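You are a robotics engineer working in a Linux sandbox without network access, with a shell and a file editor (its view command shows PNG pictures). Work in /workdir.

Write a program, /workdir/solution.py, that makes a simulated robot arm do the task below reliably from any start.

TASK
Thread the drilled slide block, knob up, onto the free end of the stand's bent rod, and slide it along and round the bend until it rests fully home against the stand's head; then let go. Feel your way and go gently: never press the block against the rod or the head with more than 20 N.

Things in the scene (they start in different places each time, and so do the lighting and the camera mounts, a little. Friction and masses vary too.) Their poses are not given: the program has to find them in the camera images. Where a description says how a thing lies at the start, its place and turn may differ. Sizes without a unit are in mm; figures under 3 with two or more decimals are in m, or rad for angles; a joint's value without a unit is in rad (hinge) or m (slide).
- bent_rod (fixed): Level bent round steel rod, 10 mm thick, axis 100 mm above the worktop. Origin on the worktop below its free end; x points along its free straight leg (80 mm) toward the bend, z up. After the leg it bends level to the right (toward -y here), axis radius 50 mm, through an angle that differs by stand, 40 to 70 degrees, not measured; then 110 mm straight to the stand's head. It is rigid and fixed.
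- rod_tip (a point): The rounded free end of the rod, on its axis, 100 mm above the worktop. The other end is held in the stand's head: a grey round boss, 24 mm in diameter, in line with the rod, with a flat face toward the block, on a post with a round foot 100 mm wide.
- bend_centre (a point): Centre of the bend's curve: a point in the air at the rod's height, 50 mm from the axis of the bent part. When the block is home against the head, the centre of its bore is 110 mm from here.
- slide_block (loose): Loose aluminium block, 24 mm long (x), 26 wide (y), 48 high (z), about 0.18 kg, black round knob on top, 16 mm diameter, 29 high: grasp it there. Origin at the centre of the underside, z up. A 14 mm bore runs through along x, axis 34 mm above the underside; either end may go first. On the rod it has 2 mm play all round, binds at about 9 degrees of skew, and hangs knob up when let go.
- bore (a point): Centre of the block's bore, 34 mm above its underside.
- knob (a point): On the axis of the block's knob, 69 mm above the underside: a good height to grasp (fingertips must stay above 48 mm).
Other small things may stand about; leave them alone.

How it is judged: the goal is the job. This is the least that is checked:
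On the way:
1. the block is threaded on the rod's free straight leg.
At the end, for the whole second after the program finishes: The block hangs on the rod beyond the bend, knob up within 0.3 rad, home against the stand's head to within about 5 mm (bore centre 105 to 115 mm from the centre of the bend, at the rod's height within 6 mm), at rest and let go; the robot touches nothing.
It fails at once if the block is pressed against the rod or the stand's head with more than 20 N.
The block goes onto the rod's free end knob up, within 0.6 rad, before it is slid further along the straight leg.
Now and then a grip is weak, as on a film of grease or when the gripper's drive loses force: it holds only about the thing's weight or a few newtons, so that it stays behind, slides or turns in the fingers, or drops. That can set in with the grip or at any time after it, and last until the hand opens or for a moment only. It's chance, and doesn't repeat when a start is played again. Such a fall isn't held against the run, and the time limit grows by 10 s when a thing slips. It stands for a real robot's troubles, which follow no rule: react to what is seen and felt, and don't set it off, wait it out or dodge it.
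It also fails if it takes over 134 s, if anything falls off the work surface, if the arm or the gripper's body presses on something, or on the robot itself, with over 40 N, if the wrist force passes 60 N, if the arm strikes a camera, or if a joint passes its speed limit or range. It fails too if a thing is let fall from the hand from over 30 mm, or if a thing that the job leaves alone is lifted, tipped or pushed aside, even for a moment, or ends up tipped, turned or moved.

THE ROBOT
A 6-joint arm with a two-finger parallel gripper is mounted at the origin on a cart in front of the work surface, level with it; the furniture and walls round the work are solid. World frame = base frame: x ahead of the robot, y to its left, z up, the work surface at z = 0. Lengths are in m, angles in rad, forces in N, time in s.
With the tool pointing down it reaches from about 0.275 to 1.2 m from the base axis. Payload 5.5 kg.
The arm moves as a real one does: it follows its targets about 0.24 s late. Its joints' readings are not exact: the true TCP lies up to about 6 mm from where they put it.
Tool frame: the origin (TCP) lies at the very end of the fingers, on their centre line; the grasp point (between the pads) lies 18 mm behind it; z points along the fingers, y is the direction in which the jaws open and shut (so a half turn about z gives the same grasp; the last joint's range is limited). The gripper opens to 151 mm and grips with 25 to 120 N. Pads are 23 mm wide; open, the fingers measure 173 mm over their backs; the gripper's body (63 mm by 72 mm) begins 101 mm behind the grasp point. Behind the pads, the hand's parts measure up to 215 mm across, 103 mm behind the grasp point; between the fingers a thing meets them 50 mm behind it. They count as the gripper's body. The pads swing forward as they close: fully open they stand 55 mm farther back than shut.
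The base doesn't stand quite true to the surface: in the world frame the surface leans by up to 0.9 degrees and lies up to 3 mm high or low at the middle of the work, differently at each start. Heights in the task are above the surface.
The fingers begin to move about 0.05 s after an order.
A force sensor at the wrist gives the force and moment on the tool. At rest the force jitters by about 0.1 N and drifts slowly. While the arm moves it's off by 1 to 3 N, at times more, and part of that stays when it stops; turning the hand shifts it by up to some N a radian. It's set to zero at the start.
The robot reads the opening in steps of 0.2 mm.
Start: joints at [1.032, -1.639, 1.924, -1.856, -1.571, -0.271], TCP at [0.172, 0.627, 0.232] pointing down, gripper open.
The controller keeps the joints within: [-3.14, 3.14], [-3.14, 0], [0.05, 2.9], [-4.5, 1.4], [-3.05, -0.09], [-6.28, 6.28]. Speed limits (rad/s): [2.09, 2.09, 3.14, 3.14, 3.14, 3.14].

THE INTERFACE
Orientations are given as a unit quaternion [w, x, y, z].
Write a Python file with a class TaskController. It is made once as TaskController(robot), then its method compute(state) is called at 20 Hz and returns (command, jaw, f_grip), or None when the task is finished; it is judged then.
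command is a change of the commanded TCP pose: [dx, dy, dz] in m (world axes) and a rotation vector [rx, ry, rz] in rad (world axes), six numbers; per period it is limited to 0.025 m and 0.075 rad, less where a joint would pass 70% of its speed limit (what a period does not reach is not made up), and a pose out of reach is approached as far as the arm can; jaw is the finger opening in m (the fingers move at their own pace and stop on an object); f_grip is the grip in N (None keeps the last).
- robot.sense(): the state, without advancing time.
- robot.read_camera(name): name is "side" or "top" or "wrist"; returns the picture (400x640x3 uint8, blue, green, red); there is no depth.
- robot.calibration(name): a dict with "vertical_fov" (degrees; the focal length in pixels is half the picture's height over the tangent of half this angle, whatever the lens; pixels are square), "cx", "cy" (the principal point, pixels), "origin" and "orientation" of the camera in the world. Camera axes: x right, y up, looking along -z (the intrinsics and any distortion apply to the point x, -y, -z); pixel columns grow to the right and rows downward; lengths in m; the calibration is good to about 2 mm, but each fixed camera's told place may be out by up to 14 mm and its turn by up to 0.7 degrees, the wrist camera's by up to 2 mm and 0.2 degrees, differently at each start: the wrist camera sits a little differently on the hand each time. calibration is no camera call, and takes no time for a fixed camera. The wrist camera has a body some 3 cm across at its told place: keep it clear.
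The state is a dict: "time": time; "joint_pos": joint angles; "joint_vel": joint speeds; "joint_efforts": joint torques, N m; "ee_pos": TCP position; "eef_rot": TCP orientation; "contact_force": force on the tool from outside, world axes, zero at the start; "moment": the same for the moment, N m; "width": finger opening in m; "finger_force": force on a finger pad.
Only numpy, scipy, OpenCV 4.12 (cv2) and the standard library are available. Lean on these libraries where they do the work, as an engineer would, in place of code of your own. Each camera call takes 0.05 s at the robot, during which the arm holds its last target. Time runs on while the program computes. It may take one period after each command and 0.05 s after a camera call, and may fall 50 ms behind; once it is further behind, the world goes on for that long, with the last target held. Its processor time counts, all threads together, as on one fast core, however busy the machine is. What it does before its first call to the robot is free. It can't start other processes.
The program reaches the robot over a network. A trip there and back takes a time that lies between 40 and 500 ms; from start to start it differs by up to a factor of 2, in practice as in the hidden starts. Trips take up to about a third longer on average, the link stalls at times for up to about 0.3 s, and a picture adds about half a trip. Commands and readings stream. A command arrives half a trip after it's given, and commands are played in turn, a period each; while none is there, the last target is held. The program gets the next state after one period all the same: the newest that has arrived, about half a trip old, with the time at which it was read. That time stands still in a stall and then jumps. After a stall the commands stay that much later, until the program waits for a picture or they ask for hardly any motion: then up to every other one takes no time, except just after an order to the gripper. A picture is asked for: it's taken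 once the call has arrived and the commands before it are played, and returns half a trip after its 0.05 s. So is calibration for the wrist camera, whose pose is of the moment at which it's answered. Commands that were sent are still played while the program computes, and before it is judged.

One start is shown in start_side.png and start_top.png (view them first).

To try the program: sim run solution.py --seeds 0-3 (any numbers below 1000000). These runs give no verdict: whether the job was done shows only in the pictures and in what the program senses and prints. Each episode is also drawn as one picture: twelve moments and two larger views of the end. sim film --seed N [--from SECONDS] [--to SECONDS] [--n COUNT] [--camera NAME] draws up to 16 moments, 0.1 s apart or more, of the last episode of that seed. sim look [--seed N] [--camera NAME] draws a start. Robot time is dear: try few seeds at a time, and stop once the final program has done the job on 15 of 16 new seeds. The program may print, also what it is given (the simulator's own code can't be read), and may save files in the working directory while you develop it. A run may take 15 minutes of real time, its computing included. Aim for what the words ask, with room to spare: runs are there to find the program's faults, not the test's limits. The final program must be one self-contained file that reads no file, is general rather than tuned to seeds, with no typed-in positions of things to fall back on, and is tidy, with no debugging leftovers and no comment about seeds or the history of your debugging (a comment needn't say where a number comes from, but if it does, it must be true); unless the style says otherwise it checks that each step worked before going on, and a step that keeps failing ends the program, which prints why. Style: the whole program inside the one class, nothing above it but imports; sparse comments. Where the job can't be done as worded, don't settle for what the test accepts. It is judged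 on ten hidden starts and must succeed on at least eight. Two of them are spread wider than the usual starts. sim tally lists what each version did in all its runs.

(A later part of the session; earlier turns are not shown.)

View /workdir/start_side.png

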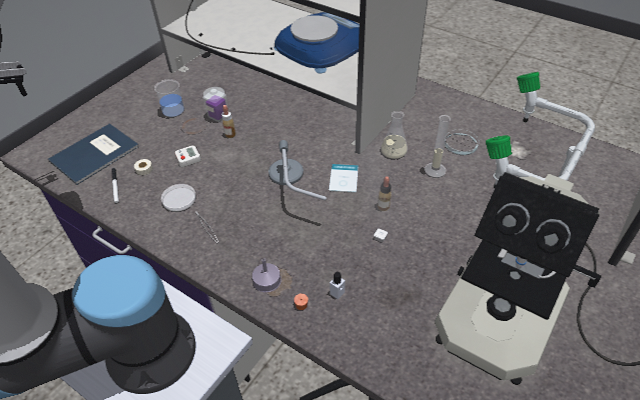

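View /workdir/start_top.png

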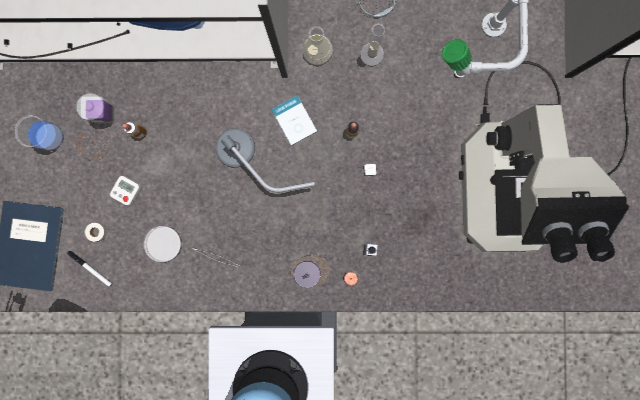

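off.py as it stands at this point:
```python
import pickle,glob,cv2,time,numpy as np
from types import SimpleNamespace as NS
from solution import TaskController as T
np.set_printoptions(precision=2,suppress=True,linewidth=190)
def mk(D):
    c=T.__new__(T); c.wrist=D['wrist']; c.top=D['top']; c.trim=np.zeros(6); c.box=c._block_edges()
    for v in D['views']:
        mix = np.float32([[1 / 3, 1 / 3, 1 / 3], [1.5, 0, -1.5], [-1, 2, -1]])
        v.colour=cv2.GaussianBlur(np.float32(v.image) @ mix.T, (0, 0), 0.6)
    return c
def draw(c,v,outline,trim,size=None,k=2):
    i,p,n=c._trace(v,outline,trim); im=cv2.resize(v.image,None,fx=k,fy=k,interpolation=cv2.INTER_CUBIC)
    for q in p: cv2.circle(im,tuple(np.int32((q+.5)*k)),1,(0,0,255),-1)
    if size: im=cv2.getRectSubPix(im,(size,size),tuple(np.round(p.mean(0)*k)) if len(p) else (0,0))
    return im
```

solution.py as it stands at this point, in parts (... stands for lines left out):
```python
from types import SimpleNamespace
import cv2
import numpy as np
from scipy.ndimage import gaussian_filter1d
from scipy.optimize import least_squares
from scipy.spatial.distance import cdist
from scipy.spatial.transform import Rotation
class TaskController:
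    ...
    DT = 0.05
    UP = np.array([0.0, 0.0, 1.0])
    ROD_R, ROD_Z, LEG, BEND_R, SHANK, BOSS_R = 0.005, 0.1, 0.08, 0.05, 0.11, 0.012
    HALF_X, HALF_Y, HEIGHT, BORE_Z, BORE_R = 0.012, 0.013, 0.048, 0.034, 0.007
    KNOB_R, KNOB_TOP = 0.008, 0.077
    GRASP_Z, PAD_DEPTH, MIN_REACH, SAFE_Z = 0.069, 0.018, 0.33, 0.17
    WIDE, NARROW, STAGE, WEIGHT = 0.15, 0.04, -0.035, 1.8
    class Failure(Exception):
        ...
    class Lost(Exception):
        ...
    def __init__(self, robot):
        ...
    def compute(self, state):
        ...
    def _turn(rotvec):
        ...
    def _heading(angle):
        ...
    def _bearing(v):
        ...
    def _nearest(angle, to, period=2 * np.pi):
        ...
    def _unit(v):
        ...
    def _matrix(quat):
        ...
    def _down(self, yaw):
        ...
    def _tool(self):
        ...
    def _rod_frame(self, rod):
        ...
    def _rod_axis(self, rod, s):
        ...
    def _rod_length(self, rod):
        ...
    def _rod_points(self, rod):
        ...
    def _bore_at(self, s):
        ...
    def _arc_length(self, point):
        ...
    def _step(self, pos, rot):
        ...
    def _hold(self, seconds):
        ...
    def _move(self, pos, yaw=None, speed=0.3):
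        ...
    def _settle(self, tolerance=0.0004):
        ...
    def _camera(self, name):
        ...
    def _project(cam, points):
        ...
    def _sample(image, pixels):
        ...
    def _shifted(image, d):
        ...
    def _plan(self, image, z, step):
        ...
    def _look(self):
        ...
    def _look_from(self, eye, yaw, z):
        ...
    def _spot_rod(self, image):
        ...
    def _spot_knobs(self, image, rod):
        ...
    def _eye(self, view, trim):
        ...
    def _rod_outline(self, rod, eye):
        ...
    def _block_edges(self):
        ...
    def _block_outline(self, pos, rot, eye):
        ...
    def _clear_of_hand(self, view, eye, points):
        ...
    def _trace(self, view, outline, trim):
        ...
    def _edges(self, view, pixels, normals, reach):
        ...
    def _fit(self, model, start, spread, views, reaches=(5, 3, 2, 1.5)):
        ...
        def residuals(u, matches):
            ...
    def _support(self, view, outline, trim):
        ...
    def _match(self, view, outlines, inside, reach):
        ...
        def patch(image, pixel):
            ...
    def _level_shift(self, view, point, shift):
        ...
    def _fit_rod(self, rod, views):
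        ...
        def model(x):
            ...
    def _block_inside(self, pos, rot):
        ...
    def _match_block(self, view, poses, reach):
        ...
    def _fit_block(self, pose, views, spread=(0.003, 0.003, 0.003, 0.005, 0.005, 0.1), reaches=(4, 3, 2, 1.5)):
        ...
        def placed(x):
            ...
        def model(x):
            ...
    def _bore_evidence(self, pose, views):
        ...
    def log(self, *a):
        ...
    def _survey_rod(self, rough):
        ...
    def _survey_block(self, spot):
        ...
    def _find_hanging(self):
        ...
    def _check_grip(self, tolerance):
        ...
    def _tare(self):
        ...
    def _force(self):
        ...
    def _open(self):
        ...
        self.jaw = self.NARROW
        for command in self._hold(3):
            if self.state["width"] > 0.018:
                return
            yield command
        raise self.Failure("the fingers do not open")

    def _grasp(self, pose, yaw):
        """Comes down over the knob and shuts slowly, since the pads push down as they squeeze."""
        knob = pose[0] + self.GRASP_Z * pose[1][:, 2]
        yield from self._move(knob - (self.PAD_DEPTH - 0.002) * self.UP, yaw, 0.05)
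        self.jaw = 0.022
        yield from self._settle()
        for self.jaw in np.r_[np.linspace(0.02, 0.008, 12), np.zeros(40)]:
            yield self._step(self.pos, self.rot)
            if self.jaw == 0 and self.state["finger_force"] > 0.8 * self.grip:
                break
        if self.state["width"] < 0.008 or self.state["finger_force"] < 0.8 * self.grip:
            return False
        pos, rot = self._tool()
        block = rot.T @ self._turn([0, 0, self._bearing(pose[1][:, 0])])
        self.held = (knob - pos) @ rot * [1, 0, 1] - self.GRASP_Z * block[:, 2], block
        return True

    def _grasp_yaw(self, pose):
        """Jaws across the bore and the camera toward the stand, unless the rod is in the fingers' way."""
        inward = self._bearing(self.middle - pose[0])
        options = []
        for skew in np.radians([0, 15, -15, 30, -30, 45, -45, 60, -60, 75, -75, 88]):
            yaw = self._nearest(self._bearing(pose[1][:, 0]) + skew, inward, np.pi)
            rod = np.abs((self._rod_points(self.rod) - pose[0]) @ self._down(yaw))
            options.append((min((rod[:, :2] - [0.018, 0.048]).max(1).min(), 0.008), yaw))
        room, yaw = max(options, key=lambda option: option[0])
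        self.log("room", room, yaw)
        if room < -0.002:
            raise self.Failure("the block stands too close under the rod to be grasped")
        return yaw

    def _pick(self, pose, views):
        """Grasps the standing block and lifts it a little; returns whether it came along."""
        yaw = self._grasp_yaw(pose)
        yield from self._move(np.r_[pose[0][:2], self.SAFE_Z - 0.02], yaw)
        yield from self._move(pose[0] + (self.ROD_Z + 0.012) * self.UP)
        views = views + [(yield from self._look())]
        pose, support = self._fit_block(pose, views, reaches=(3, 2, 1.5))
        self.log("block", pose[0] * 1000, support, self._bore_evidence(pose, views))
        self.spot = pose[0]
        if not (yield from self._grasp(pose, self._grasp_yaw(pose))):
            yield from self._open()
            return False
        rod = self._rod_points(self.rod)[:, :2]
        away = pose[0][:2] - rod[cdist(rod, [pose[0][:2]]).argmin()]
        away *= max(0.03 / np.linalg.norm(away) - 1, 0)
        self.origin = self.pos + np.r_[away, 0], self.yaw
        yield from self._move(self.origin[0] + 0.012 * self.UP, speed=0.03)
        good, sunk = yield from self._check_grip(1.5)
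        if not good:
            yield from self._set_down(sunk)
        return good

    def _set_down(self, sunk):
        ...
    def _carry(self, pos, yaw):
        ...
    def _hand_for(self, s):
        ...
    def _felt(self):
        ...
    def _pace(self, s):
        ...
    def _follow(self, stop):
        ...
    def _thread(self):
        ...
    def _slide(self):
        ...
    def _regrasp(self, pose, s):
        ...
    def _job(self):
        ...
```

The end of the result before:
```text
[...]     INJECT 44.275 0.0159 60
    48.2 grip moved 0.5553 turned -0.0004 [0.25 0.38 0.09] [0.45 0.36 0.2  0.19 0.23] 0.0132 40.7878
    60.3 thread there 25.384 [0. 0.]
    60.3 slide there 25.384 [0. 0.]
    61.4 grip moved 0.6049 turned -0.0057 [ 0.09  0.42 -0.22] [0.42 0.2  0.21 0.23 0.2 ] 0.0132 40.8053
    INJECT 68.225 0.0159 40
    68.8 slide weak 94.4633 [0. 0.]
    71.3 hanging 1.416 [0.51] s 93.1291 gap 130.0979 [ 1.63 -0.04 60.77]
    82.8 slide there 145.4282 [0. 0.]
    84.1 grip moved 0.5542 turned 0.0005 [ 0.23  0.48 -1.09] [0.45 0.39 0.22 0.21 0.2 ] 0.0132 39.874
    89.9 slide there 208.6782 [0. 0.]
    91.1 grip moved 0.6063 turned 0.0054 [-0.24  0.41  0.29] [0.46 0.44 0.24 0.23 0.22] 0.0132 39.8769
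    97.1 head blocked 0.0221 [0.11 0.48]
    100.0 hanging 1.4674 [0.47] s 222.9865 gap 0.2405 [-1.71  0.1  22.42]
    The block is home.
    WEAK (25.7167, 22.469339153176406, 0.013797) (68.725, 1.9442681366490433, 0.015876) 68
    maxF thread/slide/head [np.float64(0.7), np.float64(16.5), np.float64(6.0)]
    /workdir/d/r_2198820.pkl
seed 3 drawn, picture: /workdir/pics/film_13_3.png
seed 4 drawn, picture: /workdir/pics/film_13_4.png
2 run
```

```bash
cd /workdir; python3 - <<'E'
from off import *
for f,w in (('d/r_2198326.pkl',[(24.5,26.5),(59,63)]),('d/r_2198820.pkl',[(23.5,26.5),(73.5,76.5)])):
    L=pickle.load(open(f,'rb'))['L']
    for a,b in w:
      print()
      for l in [l for l in L if a<l['time']<b][::2]: print('%.2f'%l['time'],'%.1f %.1f'%(l['width']*1000,l['finger_force']),l['held'],l['F'] if a>50 else l['contact_force'],(l['ee_pos']-l['cmd'])*1000,l['cmd'][2].round(4),l['off']*1000)
E
```

```text

24.53 40.1 0.0 False [-0.   -0.23  0.13] [ 0.16 -0.11 19.42] 0.0491 [0 0]
24.65 40.1 0.0 False [ 0.78 -0.44  0.18] [ 0.11 -0.07 14.73] 0.0485 [0 0]
24.75 40.1 0.0 False [ 0.61 -0.56 -0.06] [ 0.09 -0.05 10.71] 0.0485 [0 0]
24.85 40.1 0.0 False [ 0.42 -0.23 -0.6 ] [ 0.06 -0.06  7.22] 0.0485 [0 0]
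24.94 40.1 0.0 False [ 0.1  -0.19 -0.03] [ 0.01 -0.03  4.6 ] 0.0485 [0 0]
25.05 38.6 0.0 False [ 0.6   0.35 -0.15] [-0.01  0.01  2.4 ] 0.0485 [0 0]
25.15 23.2 0.0 False [ 0.49 -0.13 -0.27] [-0.02  0.04  1.2 ] 0.0485 [0 0]
25.25 21.9 0.0 False [ 0.49 -0.08 -0.22] [ 0.   -0.01  0.61] 0.0485 [0 0]
25.34 21.9 0.0 False [ 0.18 -0.13 -0.09] [-0.01  0.    0.3 ] 0.0485 [0 0]
25.45 21.9 0.0 False [ 0.22 -0.15 -0.01] [-0.01  0.    0.13] 0.0485 [0 0]
25.55 21.9 0.0 False [ 0.25 -0.13 -0.03] [ 0.01 -0.01  0.07] 0.0485 [0 0]
25.65 21.9 0.0 False [ 0.25 -0.18 -0.05] [-0.    0.01  0.01] 0.0485 [0 0]
25.75 19.3 0.0 False [ 0.25 -0.11 -0.14] [-0.01  0.02  0.  ] 0.0485 [0 0]
25.84 17.4 0.0 False [ 0.23 -0.13 -0.17] [0.02 0.01 0.01] 0.0485 [0 0]
25.95 15.1 10.8 False [-1.12  0.7   5.52] [ 0.04 -0.04  0.05] 0.0485 [0 0]
26.05 13.8 29.3 False [-3.19  2.47 11.46] [ 0.18 -0.13  0.24] 0.0485 [0 0]
26.15 13.0 39.5 True [-2.75  2.43  9.87] [ 0.28 -0.18 -0.65] 0.0496 [0 0]
26.25 13.0 39.5 True [-2.76  2.29  9.67] [ 0.28 -0.19 -3.21] 0.0521 [0 0]
26.35 13.0 39.5 True [-2.81  2.32  9.64] [ 0.27 -0.18 -6.43] 0.0553 [0 0]
26.45 13.0 39.5 True [-2.65  2.24  9.35] [ 0.27 -0.16 -9.42] 0.0583 [0 0]

59.02 40.1 0.0 False [ 0.07 -0.01  1.87] [-0.01  0.05 11.51] 0.1482 [0. 0.]
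59.12 40.1 0.0 False [-0.02 -0.13  1.73] [-0.02  0.05 15.84] 0.1435 [0. 0.]
59.23 40.1 0.0 False [ 0.02 -0.27  1.82] [-0.02  0.08 19.8 ] 0.1386 [0. 0.]
59.31 40.1 0.0 False [ 0.21 -0.09  1.81] [-0.04  0.09 23.35] 0.1335 [0. 0.]
59.42 40.1 0.0 False [-0.14  0.11  2.09] [-0.03  0.12 25.49] 0.1285 [0. 0.]
59.52 40.1 0.0 False [-0.03 -0.54  1.73] [-0.04  0.12 26.7 ] 0.1239 [0. 0.]
59.62 40.1 0.0 False [ 0.46 -0.14  1.94] [-0.06  0.12 26.37] 0.1197 [0. 0.]
59.72 40.1 0.0 False [-0.58  0.56  2.11] [-0.02  0.1  25.66] 0.1163 [0. 0.]
59.83 40.1 0.0 False [ 0.21 -0.15  1.89] [-0.02  0.09 22.95] 0.1139 [0. 0.]
59.92 40.1 0.0 False [-0.03  0.84  1.92] [ 0.    0.06 19.89] 0.1125 [0. 0.]
60.02 40.1 0.0 False [-0.51  0.18  1.34] [-0.01  0.06 14.99] 0.1124 [0. 0.]
60.12 40.1 0.0 False [-0.01  0.26  1.65] [ 0.    0.03 10.72] 0.1124 [0. 0.]
60.23 40.1 0.0 False [-0.16  0.11  1.3 ] [-0.01  0.03  7.03] 0.1124 [0. 0.]
60.33 40.1 0.0 False [ 0.2  -0.08  1.11] [-0.02  0.01  4.13] 0.1124 [0. 0.]
60.42 32.3 0.0 False [-0.17  0.05  1.69] [-0.04  0.01  2.17] 0.1124 [0. 0.]
60.52 22.1 0.0 False [-0.07 -0.02  1.85] [-0.03  0.01  1.14] 0.1124 [0. 0.]
60.62 21.9 0.0 False [0.11 0.07 1.74] [-0.   -0.02  0.53] 0.1124 [0. 0.]
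60.73 21.9 0.0 False [0.12 0.1  1.64] [ 0.   -0.01  0.26] 0.1124 [0. 0.]
60.82 21.9 0.0 False [-0.01 -0.06  1.86] [ 0.   -0.01  0.13] 0.1124 [0. 0.]
60.92 21.9 0.0 False [0.04 0.04 1.96] [ 0.01 -0.01  0.07] 0.1124 [0. 0.]
61.02 21.4 0.0 False [ 0.08 -0.12  1.9 ] [ 0.01 -0.01  0.03] 0.1124 [0. 0.]
61.12 18.5 0.0 False [ 0.08 -0.03  1.8 ] [ 0.01 -0.    0.01] 0.1124 [0. 0.]
61.21 16.8 0.0 False [-0.06 -0.05  1.93] [-0.   -0.   -0.01] 0.1124 [0. 0.]
61.33 14.6 18.6 False [-1.29  0.39  7.28] [ 0.12 -0.04  0.13] 0.1124 [0. 0.]
61.42 13.0 40.0 True [-3.28  0.75 11.91] [ 0.2  -0.06  0.27] 0.1124 [0. 0.]
61.52 13.0 39.6 True [-2.96  0.73  9.2 ] [ 0.2  -0.08  0.14] 0.1125 [0. 0.]
61.62 13.0 39.6 True [-3.08  0.77  9.1 ] [ 0.14 -0.09 -0.14] 0.1128 [0. 0.]
61.72 13.0 39.6 True [-3.02  0.67  9.08] [ 0.12 -0.07 -0.51] 0.1132 [0. 0.]
61.83 13.0 39.6 True [-3.02  0.75  8.85] [ 0.11 -0.1  -0.89] 0.1136 [0. 0.]
61.92 13.0 39.6 True [-2.62  0.71  8.14] [ 0.03 -0.08 -1.29] 0.114 [0. 0.]
62.02 13.0 39.7 True [-1.52  0.41  5.71] [-0.02 -0.07 -1.55] 0.1143 [0. 0.]
62.12 13.0 39.8 True [-0.4   0.11  2.74] [-0.1  -0.04 -1.7 ] 0.1145 [0. 0.]
62.21 12.9 39.9 True [ 0.22 -0.2   0.42] [-0.2   0.01 -1.69] 0.1146 [0. 0.]
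62.32 12.9 39.9 True [0.21 0.12 0.39] [-0.26  0.04 -1.44] 0.1146 [0. 0.]
62.42 12.9 39.9 True [0.22 0.16 0.18] [-0.22  0.04 -1.05] 0.1146 [0. 0.]
62.52 12.9 39.9 True [ 0.17 -0.    0.42] [-0.18  0.03 -0.73] 0.1146 [0. 0.]
62.62 12.9 39.9 True [-0.17  0.01  0.69] [-0.15 -0.   -0.46] 0.1146 [0. 0.]
62.72 12.9 39.9 True [0.1  0.04 0.19] [-0.14  0.03 -0.32] 0.1146 [0. 0.]
62.83 12.9 40.0 True [-0.03 -0.12  0.39] [-0.28 -0.75 -0.22] 0.1146 [0. 0.]
62.92 12.9 40.0 True [0.07 0.05 0.39] [-0.43 -1.52 -0.18] 0.1146 [0. 0.]

23.52 40.1 0.0 False [ 0.59 -0.55  0.14] [ 0.02 -0.07  8.94] 0.0493 [0 0]
23.62 40.1 0.0 False [ 0.62 -0.63 -0.48] [-0.02 -0.01  5.73] 0.0493 [0 0]
23.72 40.1 0.0 False [ 0.76 -0.77  0.11] [-0.03  0.01  3.31] 0.0493 [0 0]
23.80 33.6 0.0 False [ 0.76 -0.98  0.3 ] [-0.02  0.01  1.94] 0.0493 [0 0]
23.91 22.1 0.0 False [ 0.91 -0.68 -0.1 ] [-0.01  0.03  0.93] 0.0493 [0 0]
24.01 21.9 0.0 False [ 0.49 -0.38  0.17] [-0.    0.01  0.46] 0.0493 [0 0]
24.12 21.9 0.0 False [ 0.64 -0.62  0.19] [0.01 0.03 0.21] 0.0493 [0 0]
24.22 21.9 0.0 False [ 0.53 -0.59  0.14] [ 0.   -0.    0.12] 0.0493 [0 0]
24.32 21.9 0.0 False [ 0.6  -0.61  0.29] [0.02 0.01 0.06] 0.0493 [0 0]
24.41 19.7 0.0 False [ 0.56 -0.6   0.24] [0.01 0.02 0.02] 0.0493 [0 0]
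24.51 17.4 0.0 False [ 0.59 -0.5   0.18] [0.02 0.   0.03] 0.0493 [0 0]
24.61 15.3 9.3 False [-0.84  0.21  5.23] [ 0.05 -0.04  0.08] 0.0493 [0 0]
24.71 13.8 32.1 True [-2.27  1.93 11.81] [ 0.11 -0.21  0.  ] 0.0495 [0 0]
24.80 13.4 39.4 True [-2.21  0.8   8.39] [ 0.17 -0.28 -1.77] 0.0515 [0 0]
24.91 13.4 39.4 True [-2.3   0.71  8.31] [ 0.15 -0.25 -4.78] 0.0545 [0 0]
25.02 13.4 39.4 True [-2.15  0.51  7.91] [ 0.18 -0.25 -7.95] 0.0577 [0 0]
25.12 13.2 39.7 True [-0.85 -0.31  1.92] [  0.06  -0.14 -10.45] 0.0602 [0 0]
25.22 13.2 39.9 True [ 0.82 -0.12 -1.85] [ -0.16   0.14 -10.92] 0.0613 [0 0]
25.32 13.2 39.7 True [ 0.53 -0.54 -2.4 ] [-0.16  0.17 -9.13] 0.0613 [0 0]
25.42 13.2 39.7 True [ 0.77 -0.31 -2.31] [-0.14  0.14 -6.69] 0.0613 [0 0]
25.52 13.8 30.1 True [ 0.72 -1.13 -2.11] [-0.1   0.12 -4.21] 0.0613 [0 0]
25.62 13.8 28.3 True [ 0.58 -0.55 -1.98] [-0.08  0.09 -2.34] 0.0613 [0 0]
25.72 13.8 22.5 True [ 0.64 -0.67 -0.97] [-0.05  0.08 -1.23] 0.0613 [0 0]
25.80 13.8 22.1 True [ 0.75 -0.53 -1.43] [-0.03  0.06 -0.7 ] 0.0613 [0 0]
25.92 13.2 29.4 True [ 0.8  -0.57 -1.56] [-0.07  0.09 -0.38] 0.0613 [0 0]

73.53 40.1 0.0 False [-0.   -0.17  1.8 ] [-0.78  0.52 24.11] 0.125 [0. 0.]
73.62 40.1 0.0 False [-0.27 -0.18  1.94] [-0.8   0.52 24.41] 0.1206 [0. 0.]
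73.72 40.1 0.0 False [-0.22  0.41  1.8 ] [-0.77  0.5  23.67] 0.1168 [0. 0.]
73.83 40.1 0.0 False [-0.32  0.21  1.82] [-0.7   0.48 21.87] 0.1138 [0. 0.]
73.92 40.1 0.0 False [-0.45  0.52  2.12] [-0.63  0.4  18.95] 0.1119 [0. 0.]
74.03 40.1 0.0 False [-0.33  0.28  1.35] [-0.48  0.31 15.01] 0.1112 [0. 0.]
74.11 40.1 0.0 False [-0.01 -0.33  2.15] [-0.37  0.24 11.41] 0.1112 [0. 0.]
74.22 40.1 0.0 False [ 0.07 -0.08  2.36] [-0.25  0.16  7.03] 0.1112 [0. 0.]
74.33 40.1 0.0 False [-0.57  0.06  2.01] [-0.16  0.09  4.14] 0.1112 [0. 0.]
74.42 32.3 0.0 False [-0.07 -0.09  1.82] [-0.12  0.06  2.17] 0.1112 [0. 0.]
74.51 22.3 0.0 False [ 0.01 -0.21  1.73] [-0.08  0.04  1.21] 0.1112 [0. 0.]
74.62 21.9 0.0 False [-0.1  -0.04  1.73] [-0.04  0.02  0.56] 0.1112 [0. 0.]
74.72 21.9 0.0 False [-0.08  0.    1.74] [-0.02  0.03  0.29] 0.1112 [0. 0.]
74.83 21.9 0.0 False [-0.07  0.02  1.85] [0.01 0.02 0.14] 0.1112 [0. 0.]
74.92 21.9 0.0 False [ 0.12 -0.01  1.67] [-0.01  0.01  0.06] 0.1112 [0. 0.]
75.03 21.4 0.0 False [0.06 0.14 1.83] [0.01 0.   0.03] 0.1112 [0. 0.]
75.12 18.9 0.0 False [0.09 0.12 1.78] [0.02 0.01 0.02] 0.1112 [0. 0.]
75.22 16.3 2.6 False [-1.95  0.77  3.83] [-0.04  0.03 -0.01] 0.1112 [0. 0.]
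75.32 14.9 14.9 False [-4.87  1.24  8.25] [-0.1   0.12  0.11] 0.1112 [0. 0.]
75.42 13.4 39.5 True [-7.27  1.13 13.18] [-0.01  0.1   0.24] 0.1113 [0. 0.]
75.52 13.4 39.3 True [-6.95  1.41 12.54] [0.04 0.06 0.03] 0.1115 [0. 0.]
75.62 13.4 39.3 True [-7.02  1.39 12.49] [ 0.16 -0.03 -0.29] 0.1118 [0. 0.]
75.72 13.4 39.3 True [-7.    1.2  12.33] [ 0.25 -0.12 -0.67] 0.1122 [0. 0.]
75.82 13.4 39.4 True [-6.42  1.27 11.42] [ 0.36 -0.19 -1.05] 0.1126 [0. 0.]
75.92 13.4 39.4 True [-5.6   1.2   9.96] [ 0.43 -0.27 -1.4 ] 0.113 [0. 0.]
76.03 13.4 39.6 True [-3.91  0.96  6.85] [ 0.45 -0.26 -1.59] 0.1132 [0. 0.]
76.12 13.2 39.7 True [-1.18  0.82  2.42] [ 0.39 -0.26 -1.68] 0.1134 [0. 0.]
76.22 13.2 39.9 True [ 0.11 -0.11 -0.24] [ 0.27 -0.27 -1.54] 0.1134 [0. 0.]
76.32 13.2 39.9 True [ 0.1  -0.02 -0.09] [ 0.18 -0.23 -1.27] 0.1134 [0. 0.]
76.42 13.2 39.9 True [-0.03 -0.16  0.08] [ 0.05 -0.14 -0.95] 0.1134 [0. 0.]
```

```bash
cd /workdir; python3 - <<'E'
s=open('solution.py').read()
a=s.index("    def _grasp(self"); b=s.index("    def _grasp_yaw")
s=s[:a]+'''    def _grasp(self, pose, yaw):
        """The pads push down as they squeeze, so the block is first held lightly and eased off its support."""
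        knob = pose[0] + self.GRASP_Z * pose[1][:, 2]
        yield from self._move(knob - (self.PAD_DEPTH - 0.002) * self.UP, yaw, 0.05)
        self.jaw = 0.022
        yield from self._settle()
        block = self.rot.T @ self._turn([0, 0, self._bearing(pose[1][:, 0])])
        held = (knob - self.pos) @ self.rot * [1, 0, 1] + 0.001 * self.UP - self.GRASP_Z * block[:, 2], block
        for self.jaw in np.linspace(0.02, 2 * self.KNOB_R - 0.0008, 8):
            yield self._step(self.pos, self.rot)
        yield from self._move(self.pos + 0.0015 * self.UP)
        if not (yield from self._squeeze()):
            return False
        self.held = held
        return True

    def _squeeze(self):
        for self.jaw in np.r_[np.linspace(self.jaw, 0.011, 8), np.zeros(30)]:
            yield self._step(self.pos, self.rot)
            if self.jaw == 0 and self.state["finger_force"] > 0.8 * self.grip:
                return self.state["width"] > 0.008
        return False

'''+s[b:]
s=s.replace("self.origin = self.pos + np.r_[away, 0], self.yaw","self.origin = self.pos + np.r_[away, -0.001], self.yaw")
open('solution.py','w').write(s)
E
cat solution.py dev_tail.py inj.py > dev.py; cat >> dev.py <<'E'
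PLAN=[(lambda c:c.tc and c.state['time']>c.tc+1.8,.0168,30),(lambda c:c.s>.04,.0168,60)]
E
sim run dev.py --seeds 5,6
```

```text
seed 5: ran (57.69 s, 2.52 s of it while the program computed)
  peaks (forces smoothed over 0.04 s; joint_speed as a share of its limit): {'wrist_N': 3.25, 'joint_speed': 0.52}
  printed:
    14.6 rod [ 450.58   40.08   96.51 1454.11 1170.69    5.44   -3.57   -0.54   -1.34   -0.22    2.09   -0.8    -0.33] [0.48 0.27 0.74]
    18.4 match 1.3319 [ 3.51 -4.44 -0.  ]
    21.9 block [ 511.79 -305.93   -7.29] [0.56 0.41] 3.0542
    21.9 block [ 511.32 -305.53   -8.26] [0.36 0.29] -2.9129
    21.9 room 0.008 0.9675
    24.7 block [ 511.79 -305.65   -7.29] [0.52 0.41 0.57] 2.9721
    24.7 room 0.008 0.9841
    30.8 grip moved 5.2048 turned -0.0291 [ -0.28   0.1  -13.05] [0.31 0.29 0.48 0.49 0.25] 0.0132 26.073
    35.5 match 1.3269 [ 0.81  1.97 -0.  ]
    39.0 block [ 512.42 -305.84   -7.45] [0.56 0.43] 3.0007
    39.0 block [ 511.75 -305.92   -9.44] [0.33 0.33] -3.0622
    39.0 room 0.008 0.9711
    41.9 block [ 512.29 -305.76   -7.57] [0.53 0.44 0.53] 2.997
    41.9 room 0.008 0.9796
    49.0 grip moved 0.6073 turned -0.0276 [-0.03  0.44 -0.21] [0.56 0.27 0.27 0.29 0.25] 0.013 39.9638
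    INJECT 50.775 0.0168 30
    The block slipped out of the fingers.
    56.1 match 0.6908 [ -0.89 -48.62  -0.  ]
    Stopped at 55 s: the block is not to be found on the worktop
    WEAK (29.5333, 24.60737157256517, 0.013986) (52.7833, 0.0, 0.007749000000000001) 39
    /workdir/d/r_2199863.pkl
seed 6: ran (64.62 s, 2.3 s of it while the program computed)
  peaks (forces smoothed over 0.04 s; joint_speed as a share of its limit): {'wrist_N': 3.26, 'joint_speed': 0.53}
  printed:
    14.6 rod [ 486.63  -33.69  100.72 1510.14  722.62    7.81    5.8    -0.05   -0.69    0.05    1.31    0.09    1.97] [0.44 0.44 0.69]
    18.3 match 1.3888 [-1.6  -2.19 -0.  ]
    22.1 block [ 527.37 -186.68    0.29] [0.46 0.55] 3.0006
    22.1 block [ 528.05 -187.56   -1.73] [0.39 0.36] -2.9155
    22.1 room 0.008 2.2643
    25.3 block [ 527.21 -186.53    0.24] [0.44 0.57 0.55] 2.9982
    25.3 room 0.008 2.2704
    31.8 grip moved 2.4943 turned -0.0146 [ 0.05 -0.43 -5.75] [0.38 0.49 0.5  0.24 0.24] 0.0123 41.7683
    38.4 match 1.3919 [ 1.65  1.3  -0.  ]
    42.2 block [ 528.9  -184.87    0.22] [0.47 0.54] 3.1088
    42.2 block [ 529.55 -185.84   -1.97] [0.39 0.37] -3.032
    42.2 room 0.008 2.2651
    45.3 block [ 528.8  -184.69    0.23] [0.45 0.55 0.6 ] 3.2104
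    45.3 room 0.008 2.2728
    51.8 grip moved 0.2797 turned -0.0196 [ 0.27 -0.07  0.21] [0.52 0.48 0.29 0.25 0.25] 0.0129 40.0018
    INJECT 53.5667 0.0168 30
    The block slipped out of the fingers.
    63.0 match 0.725 [-31.98  49.59  -0.  ]
    Stopped at 62 s: the block is not to be found on the worktop
    WEAK (30.0667, 15.444096079507656, 0.014553000000000002) (55.6583, 0.0, 0.006426) 39
    /workdir/d/r_2199920.pkl
seed 5 drawn, picture: /workdir/pics/film_15_5.png
seed 6 drawn, picture: /workdir/pics/film_15_6.png
2 run
```

```bash
cd /workdir; python3 - <<'E'
from off import *
R=[]
for f,w in (('d/r_2199863.pkl',[(27.8,31)]),('d/r_2199920.pkl',[(28.6,32)])):
    D=pickle.load(open(f,'rb')); L=D['L']; R.append(D['views'][-1].image)
    for a,b in w:
      print()
      for l in [l for l in L if a<l['time']<b][::2]: print('%.2f'%l['time'],'%.1f %.1f'%(l['width']*1000,l['finger_force']),l['held'],l['contact_force'],l['ee_pos'][2].round(4))
cv2.imwrite('m.png',np.hstack(R))
E
sim film --seed 5 --from 50.8 --to 53.5 --n 16 --camera side
```

View /workdir/m.png

```text

27.83 19.5 0.0 False [ 0.35  0.03 -0.02] 0.0457
27.93 18.3 0.0 False [ 0.52  0.04 -0.01] 0.0457
28.02 17.0 0.0 False [ 0.46 -0.11 -0.02] 0.0457
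28.12 15.7 4.8 False [-0.6   0.73  3.06] 0.0457
28.23 15.5 7.7 False [-0.42  0.65  2.1 ] 0.0458
28.31 15.5 7.6 False [-0.    0.33  0.37] 0.0458
28.43 15.5 7.2 False [ 0.61 -0.12 -2.5 ] 0.046
28.53 15.5 7.2 False [ 0.27 -0.02 -2.28] 0.0463
28.62 15.5 7.2 False [ 0.16 -0.08 -2.26] 0.0466
28.72 14.6 18.2 False [ 0.37 -0.02 -2.34] 0.0468
28.82 13.4 33.2 True [ 0.41  0.03 -2.37] 0.0469
28.91 13.2 35.5 True [ 0.36  0.04 -1.66] 0.0471
29.02 13.2 35.4 True [ 0.51  0.02 -1.76] 0.0471
29.11 13.8 27.6 True [ 0.39 -0.09 -1.66] 0.047
29.23 14.0 26.2 True [ 0.39  0.01 -1.59] 0.0471
29.32 14.0 26.2 True [ 0.48  0.01 -1.6 ] 0.0471
29.43 14.0 25.7 True [ 0.18  0.07 -1.95] 0.0477
29.53 14.0 24.6 True [ 1.07 -0.27 -2.16] 0.0492
29.62 14.0 23.2 True [ 0.45  0.08 -1.56] 0.0513
29.73 14.0 21.5 True [-0.03 -0.08 -1.41] 0.0539
29.83 13.8 21.6 True [ 0.09 -0.22 -1.31] 0.0558
29.93 13.2 26.0 True [ 0.35 -0.32 -1.39] 0.0569
30.02 13.2 26.1 True [ 0.53 -0.27 -1.46] 0.0575
30.13 13.2 26.1 True [ 0.55 -0.15 -1.48] 0.0578
30.94 13.2 26.1 True [ 0.66 -0.01 -1.47] 0.0581

28.61 18.7 0.0 False [-1.9  -0.02  0.04] 0.0532
28.71 17.4 0.0 False [-1.93  0.06  0.07] 0.0532
28.81 16.1 1.6 False [-2.52 -0.5   1.06] 0.0532
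28.91 15.5 7.1 False [-2.93 -0.35  1.56] 0.0533
29.01 15.5 7.0 False [-2.5  -0.26 -0.06] 0.0533
29.11 15.3 6.8 False [-1.92  0.11 -1.56] 0.0535
29.21 15.3 6.9 False [-1.86 -0.12 -1.57] 0.0538
29.30 15.3 6.9 False [-2.06 -0.01 -1.47] 0.0541
29.41 14.6 17.1 False [-1.96  0.   -1.38] 0.0543
29.51 13.6 28.3 False [-2.05  0.01 -1.3 ] 0.0545
29.61 12.9 39.9 True [-1.8  -0.06 -1.53] 0.0545
29.68 12.9 40.0 True [-1.93 -0.03 -1.55] 0.0546
29.81 12.9 40.0 True [-1.86 -0.06 -1.45] 0.0546
29.91 12.9 40.0 True [-1.9   0.04 -1.44] 0.0546
30.02 12.9 40.0 True [-1.83 -0.12 -1.5 ] 0.0546
30.12 14.7 13.3 True [-1.78  0.07 -1.14] 0.0547
30.21 14.9 12.8 True [-2.03  0.09 -1.24] 0.055
30.30 14.9 12.4 True [-2.1  -0.25 -0.81] 0.0561
30.40 12.3 41.8 True [-2.04 -0.69 -1.33] 0.0582
30.51 12.3 41.8 True [-2.18 -0.44 -1.54] 0.0607
30.61 12.3 41.8 True [-2.17 -0.24 -1.57] 0.0628
30.70 12.3 41.8 True [-1.93  0.38 -1.81] 0.0641
30.78 12.3 41.8 True [-1.75 -0.05 -1.65] 0.0647
30.84 12.3 41.8 True [-1.59  0.02 -1.66] 0.0651
31.00 12.3 41.8 True [-1.81  0.01 -1.57] 0.0654
31.94 12.3 41.8 True [-1.9   0.03 -1.5 ] 0.0656
picture: /workdir/pics/part_0_5.png
```

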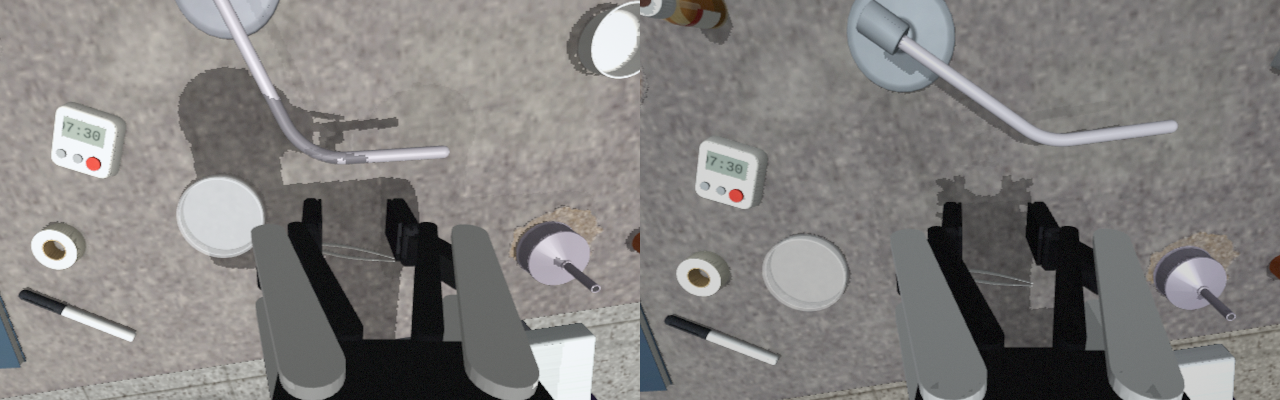

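View /workdir/pics/film_15_5.png

View /workdir/pics/film_15_6.png

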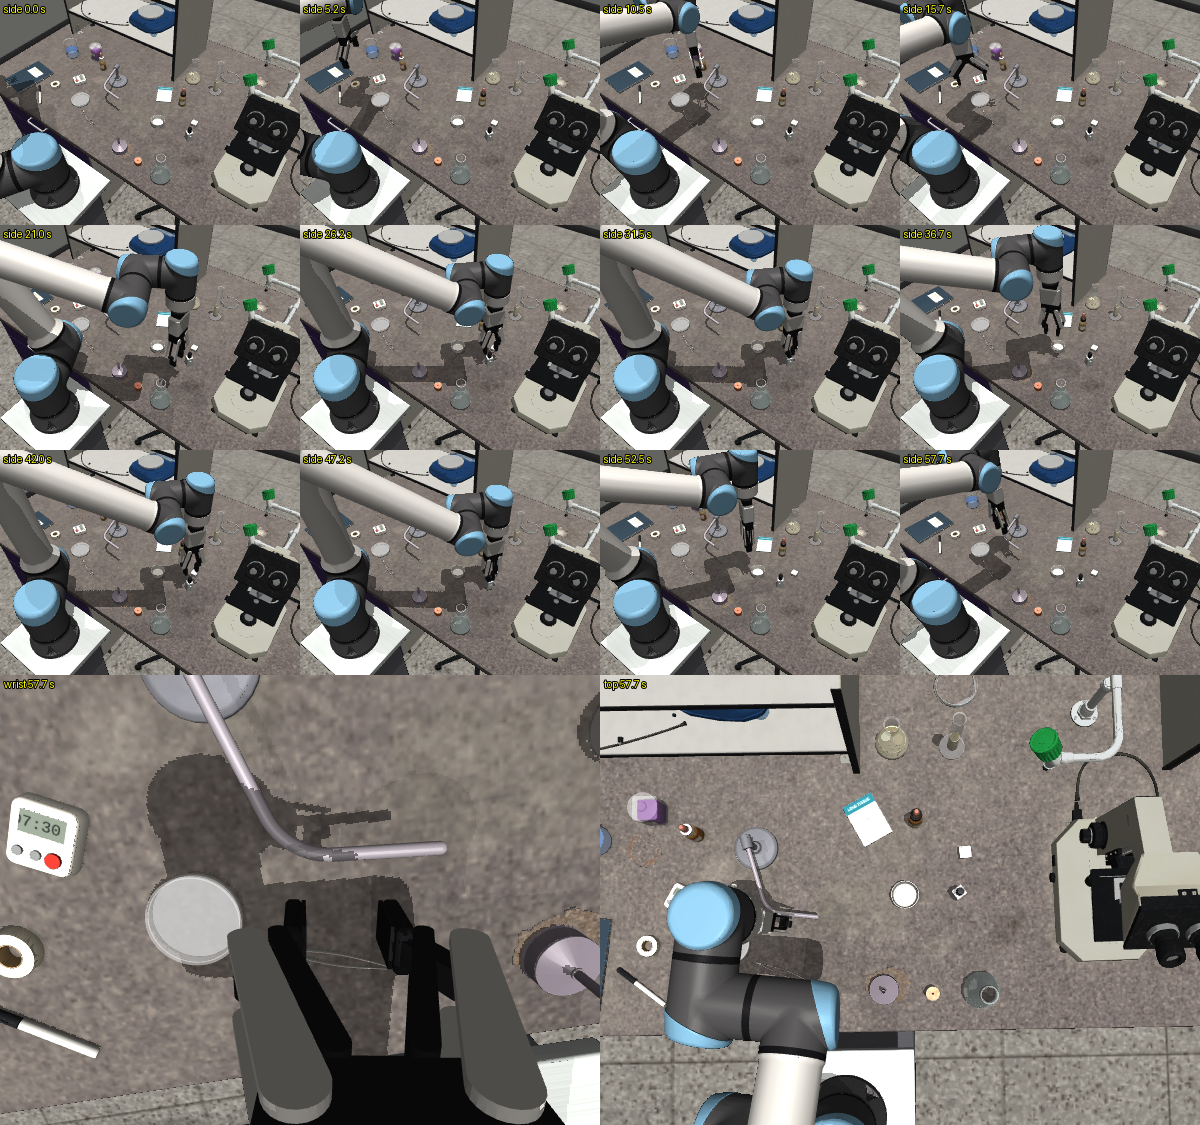

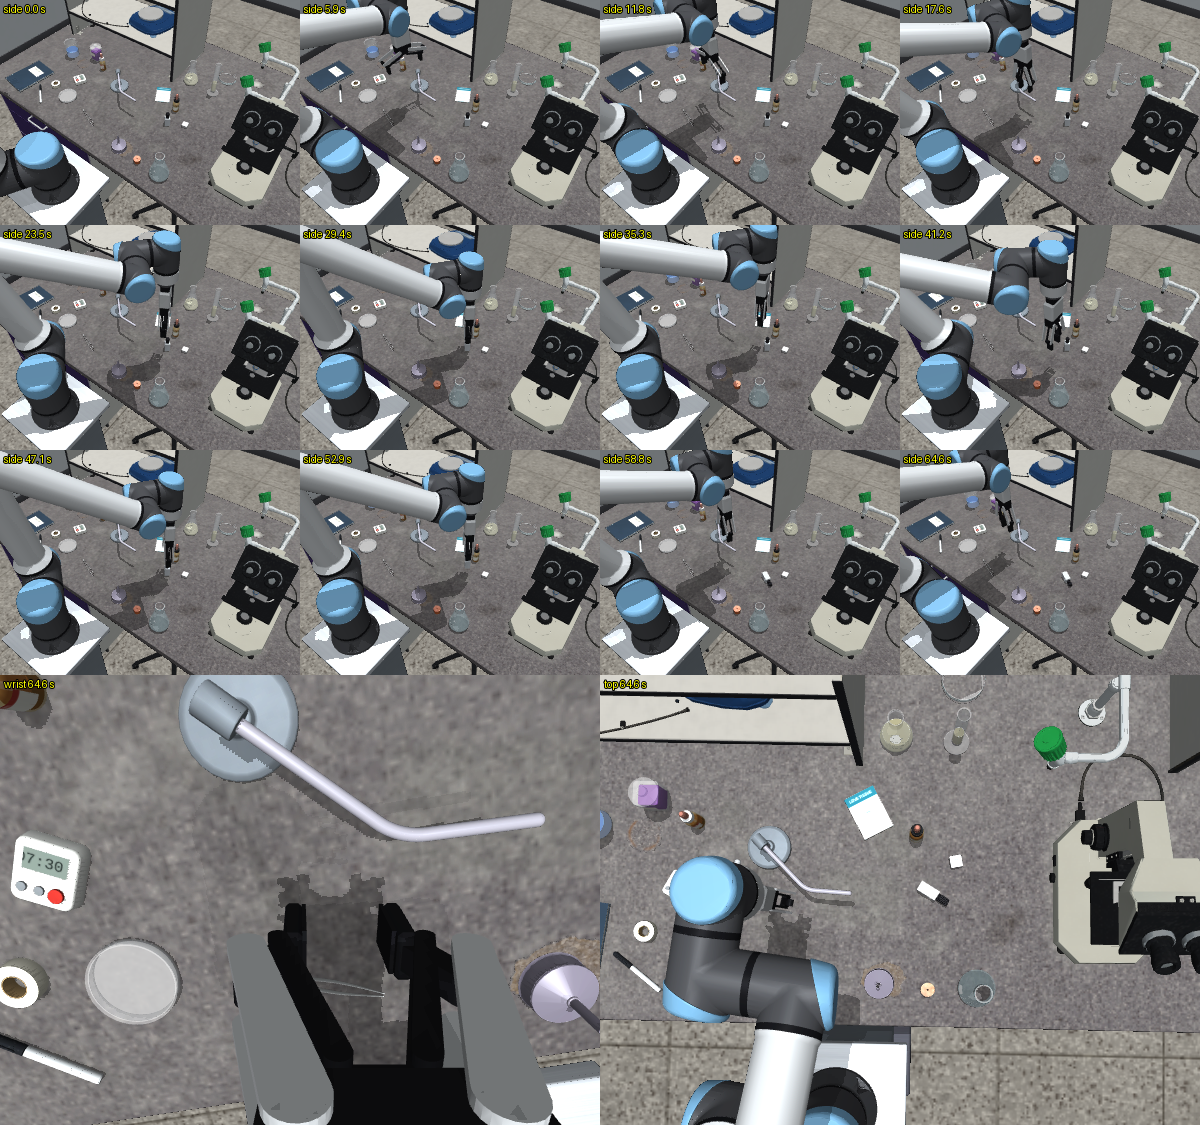

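```bash
cd /workdir; python3 - <<'E'
from off import *
R=[]
for f in ('d/r_2199863.pkl','d/r_2198820.pkl'):
    D=pickle.load(open(f,'rb')); c=mk(D); c.trim=D['trim']; o=lambda e:c._rod_outline(D['rod'],e)
    R.append(np.hstack([draw(c,v,o,c.trim,640) for v in D['views'][:3]]))
    for v in D['views'][:3]:
        i,p,n=c._trace(v,o,c.trim); d,s=c._edges(v,p,n,3)
        print('  ',[ '%.2f/%.2f s%.2f'%(np.median(d[m]),np.std(d[m]),s[m].mean()) if m.any() else '-' for m in (i<20,(i>=61)&(i<81),(i>35)&(i<56),(i>96)&(i<117))])
cv2.imwrite('m.png',np.vstack(R))
E
```

View /workdir/m.png

```text
   ['-0.23/0.42 s0.73', '2.00/0.49 s0.68', '-1.01/0.67 s0.73', '0.13/0.75 s0.73']
   ['-0.21/0.22 s0.77', '1.74/0.79 s0.73', '-0.87/0.69 s0.74', '0.48/0.19 s0.82']
   ['0.11/0.07 s0.69', '0.01/0.06 s0.75', '0.05/0.09 s0.80', '-0.01/0.05 s0.79']
   ['-1.25/0.24 s0.71', '1.02/0.21 s0.71', '-0.18/0.70 s0.70', '0.31/0.23 s0.75']
   ['-0.03/0.28 s0.81', '1.29/0.19 s0.72', '-0.47/0.59 s0.71', '1.33/0.83 s0.70']
   ['0.09/0.08 s0.69', '-0.10/0.11 s0.77', '0.06/0.12 s0.71', '0.01/0.05 s0.78']
```

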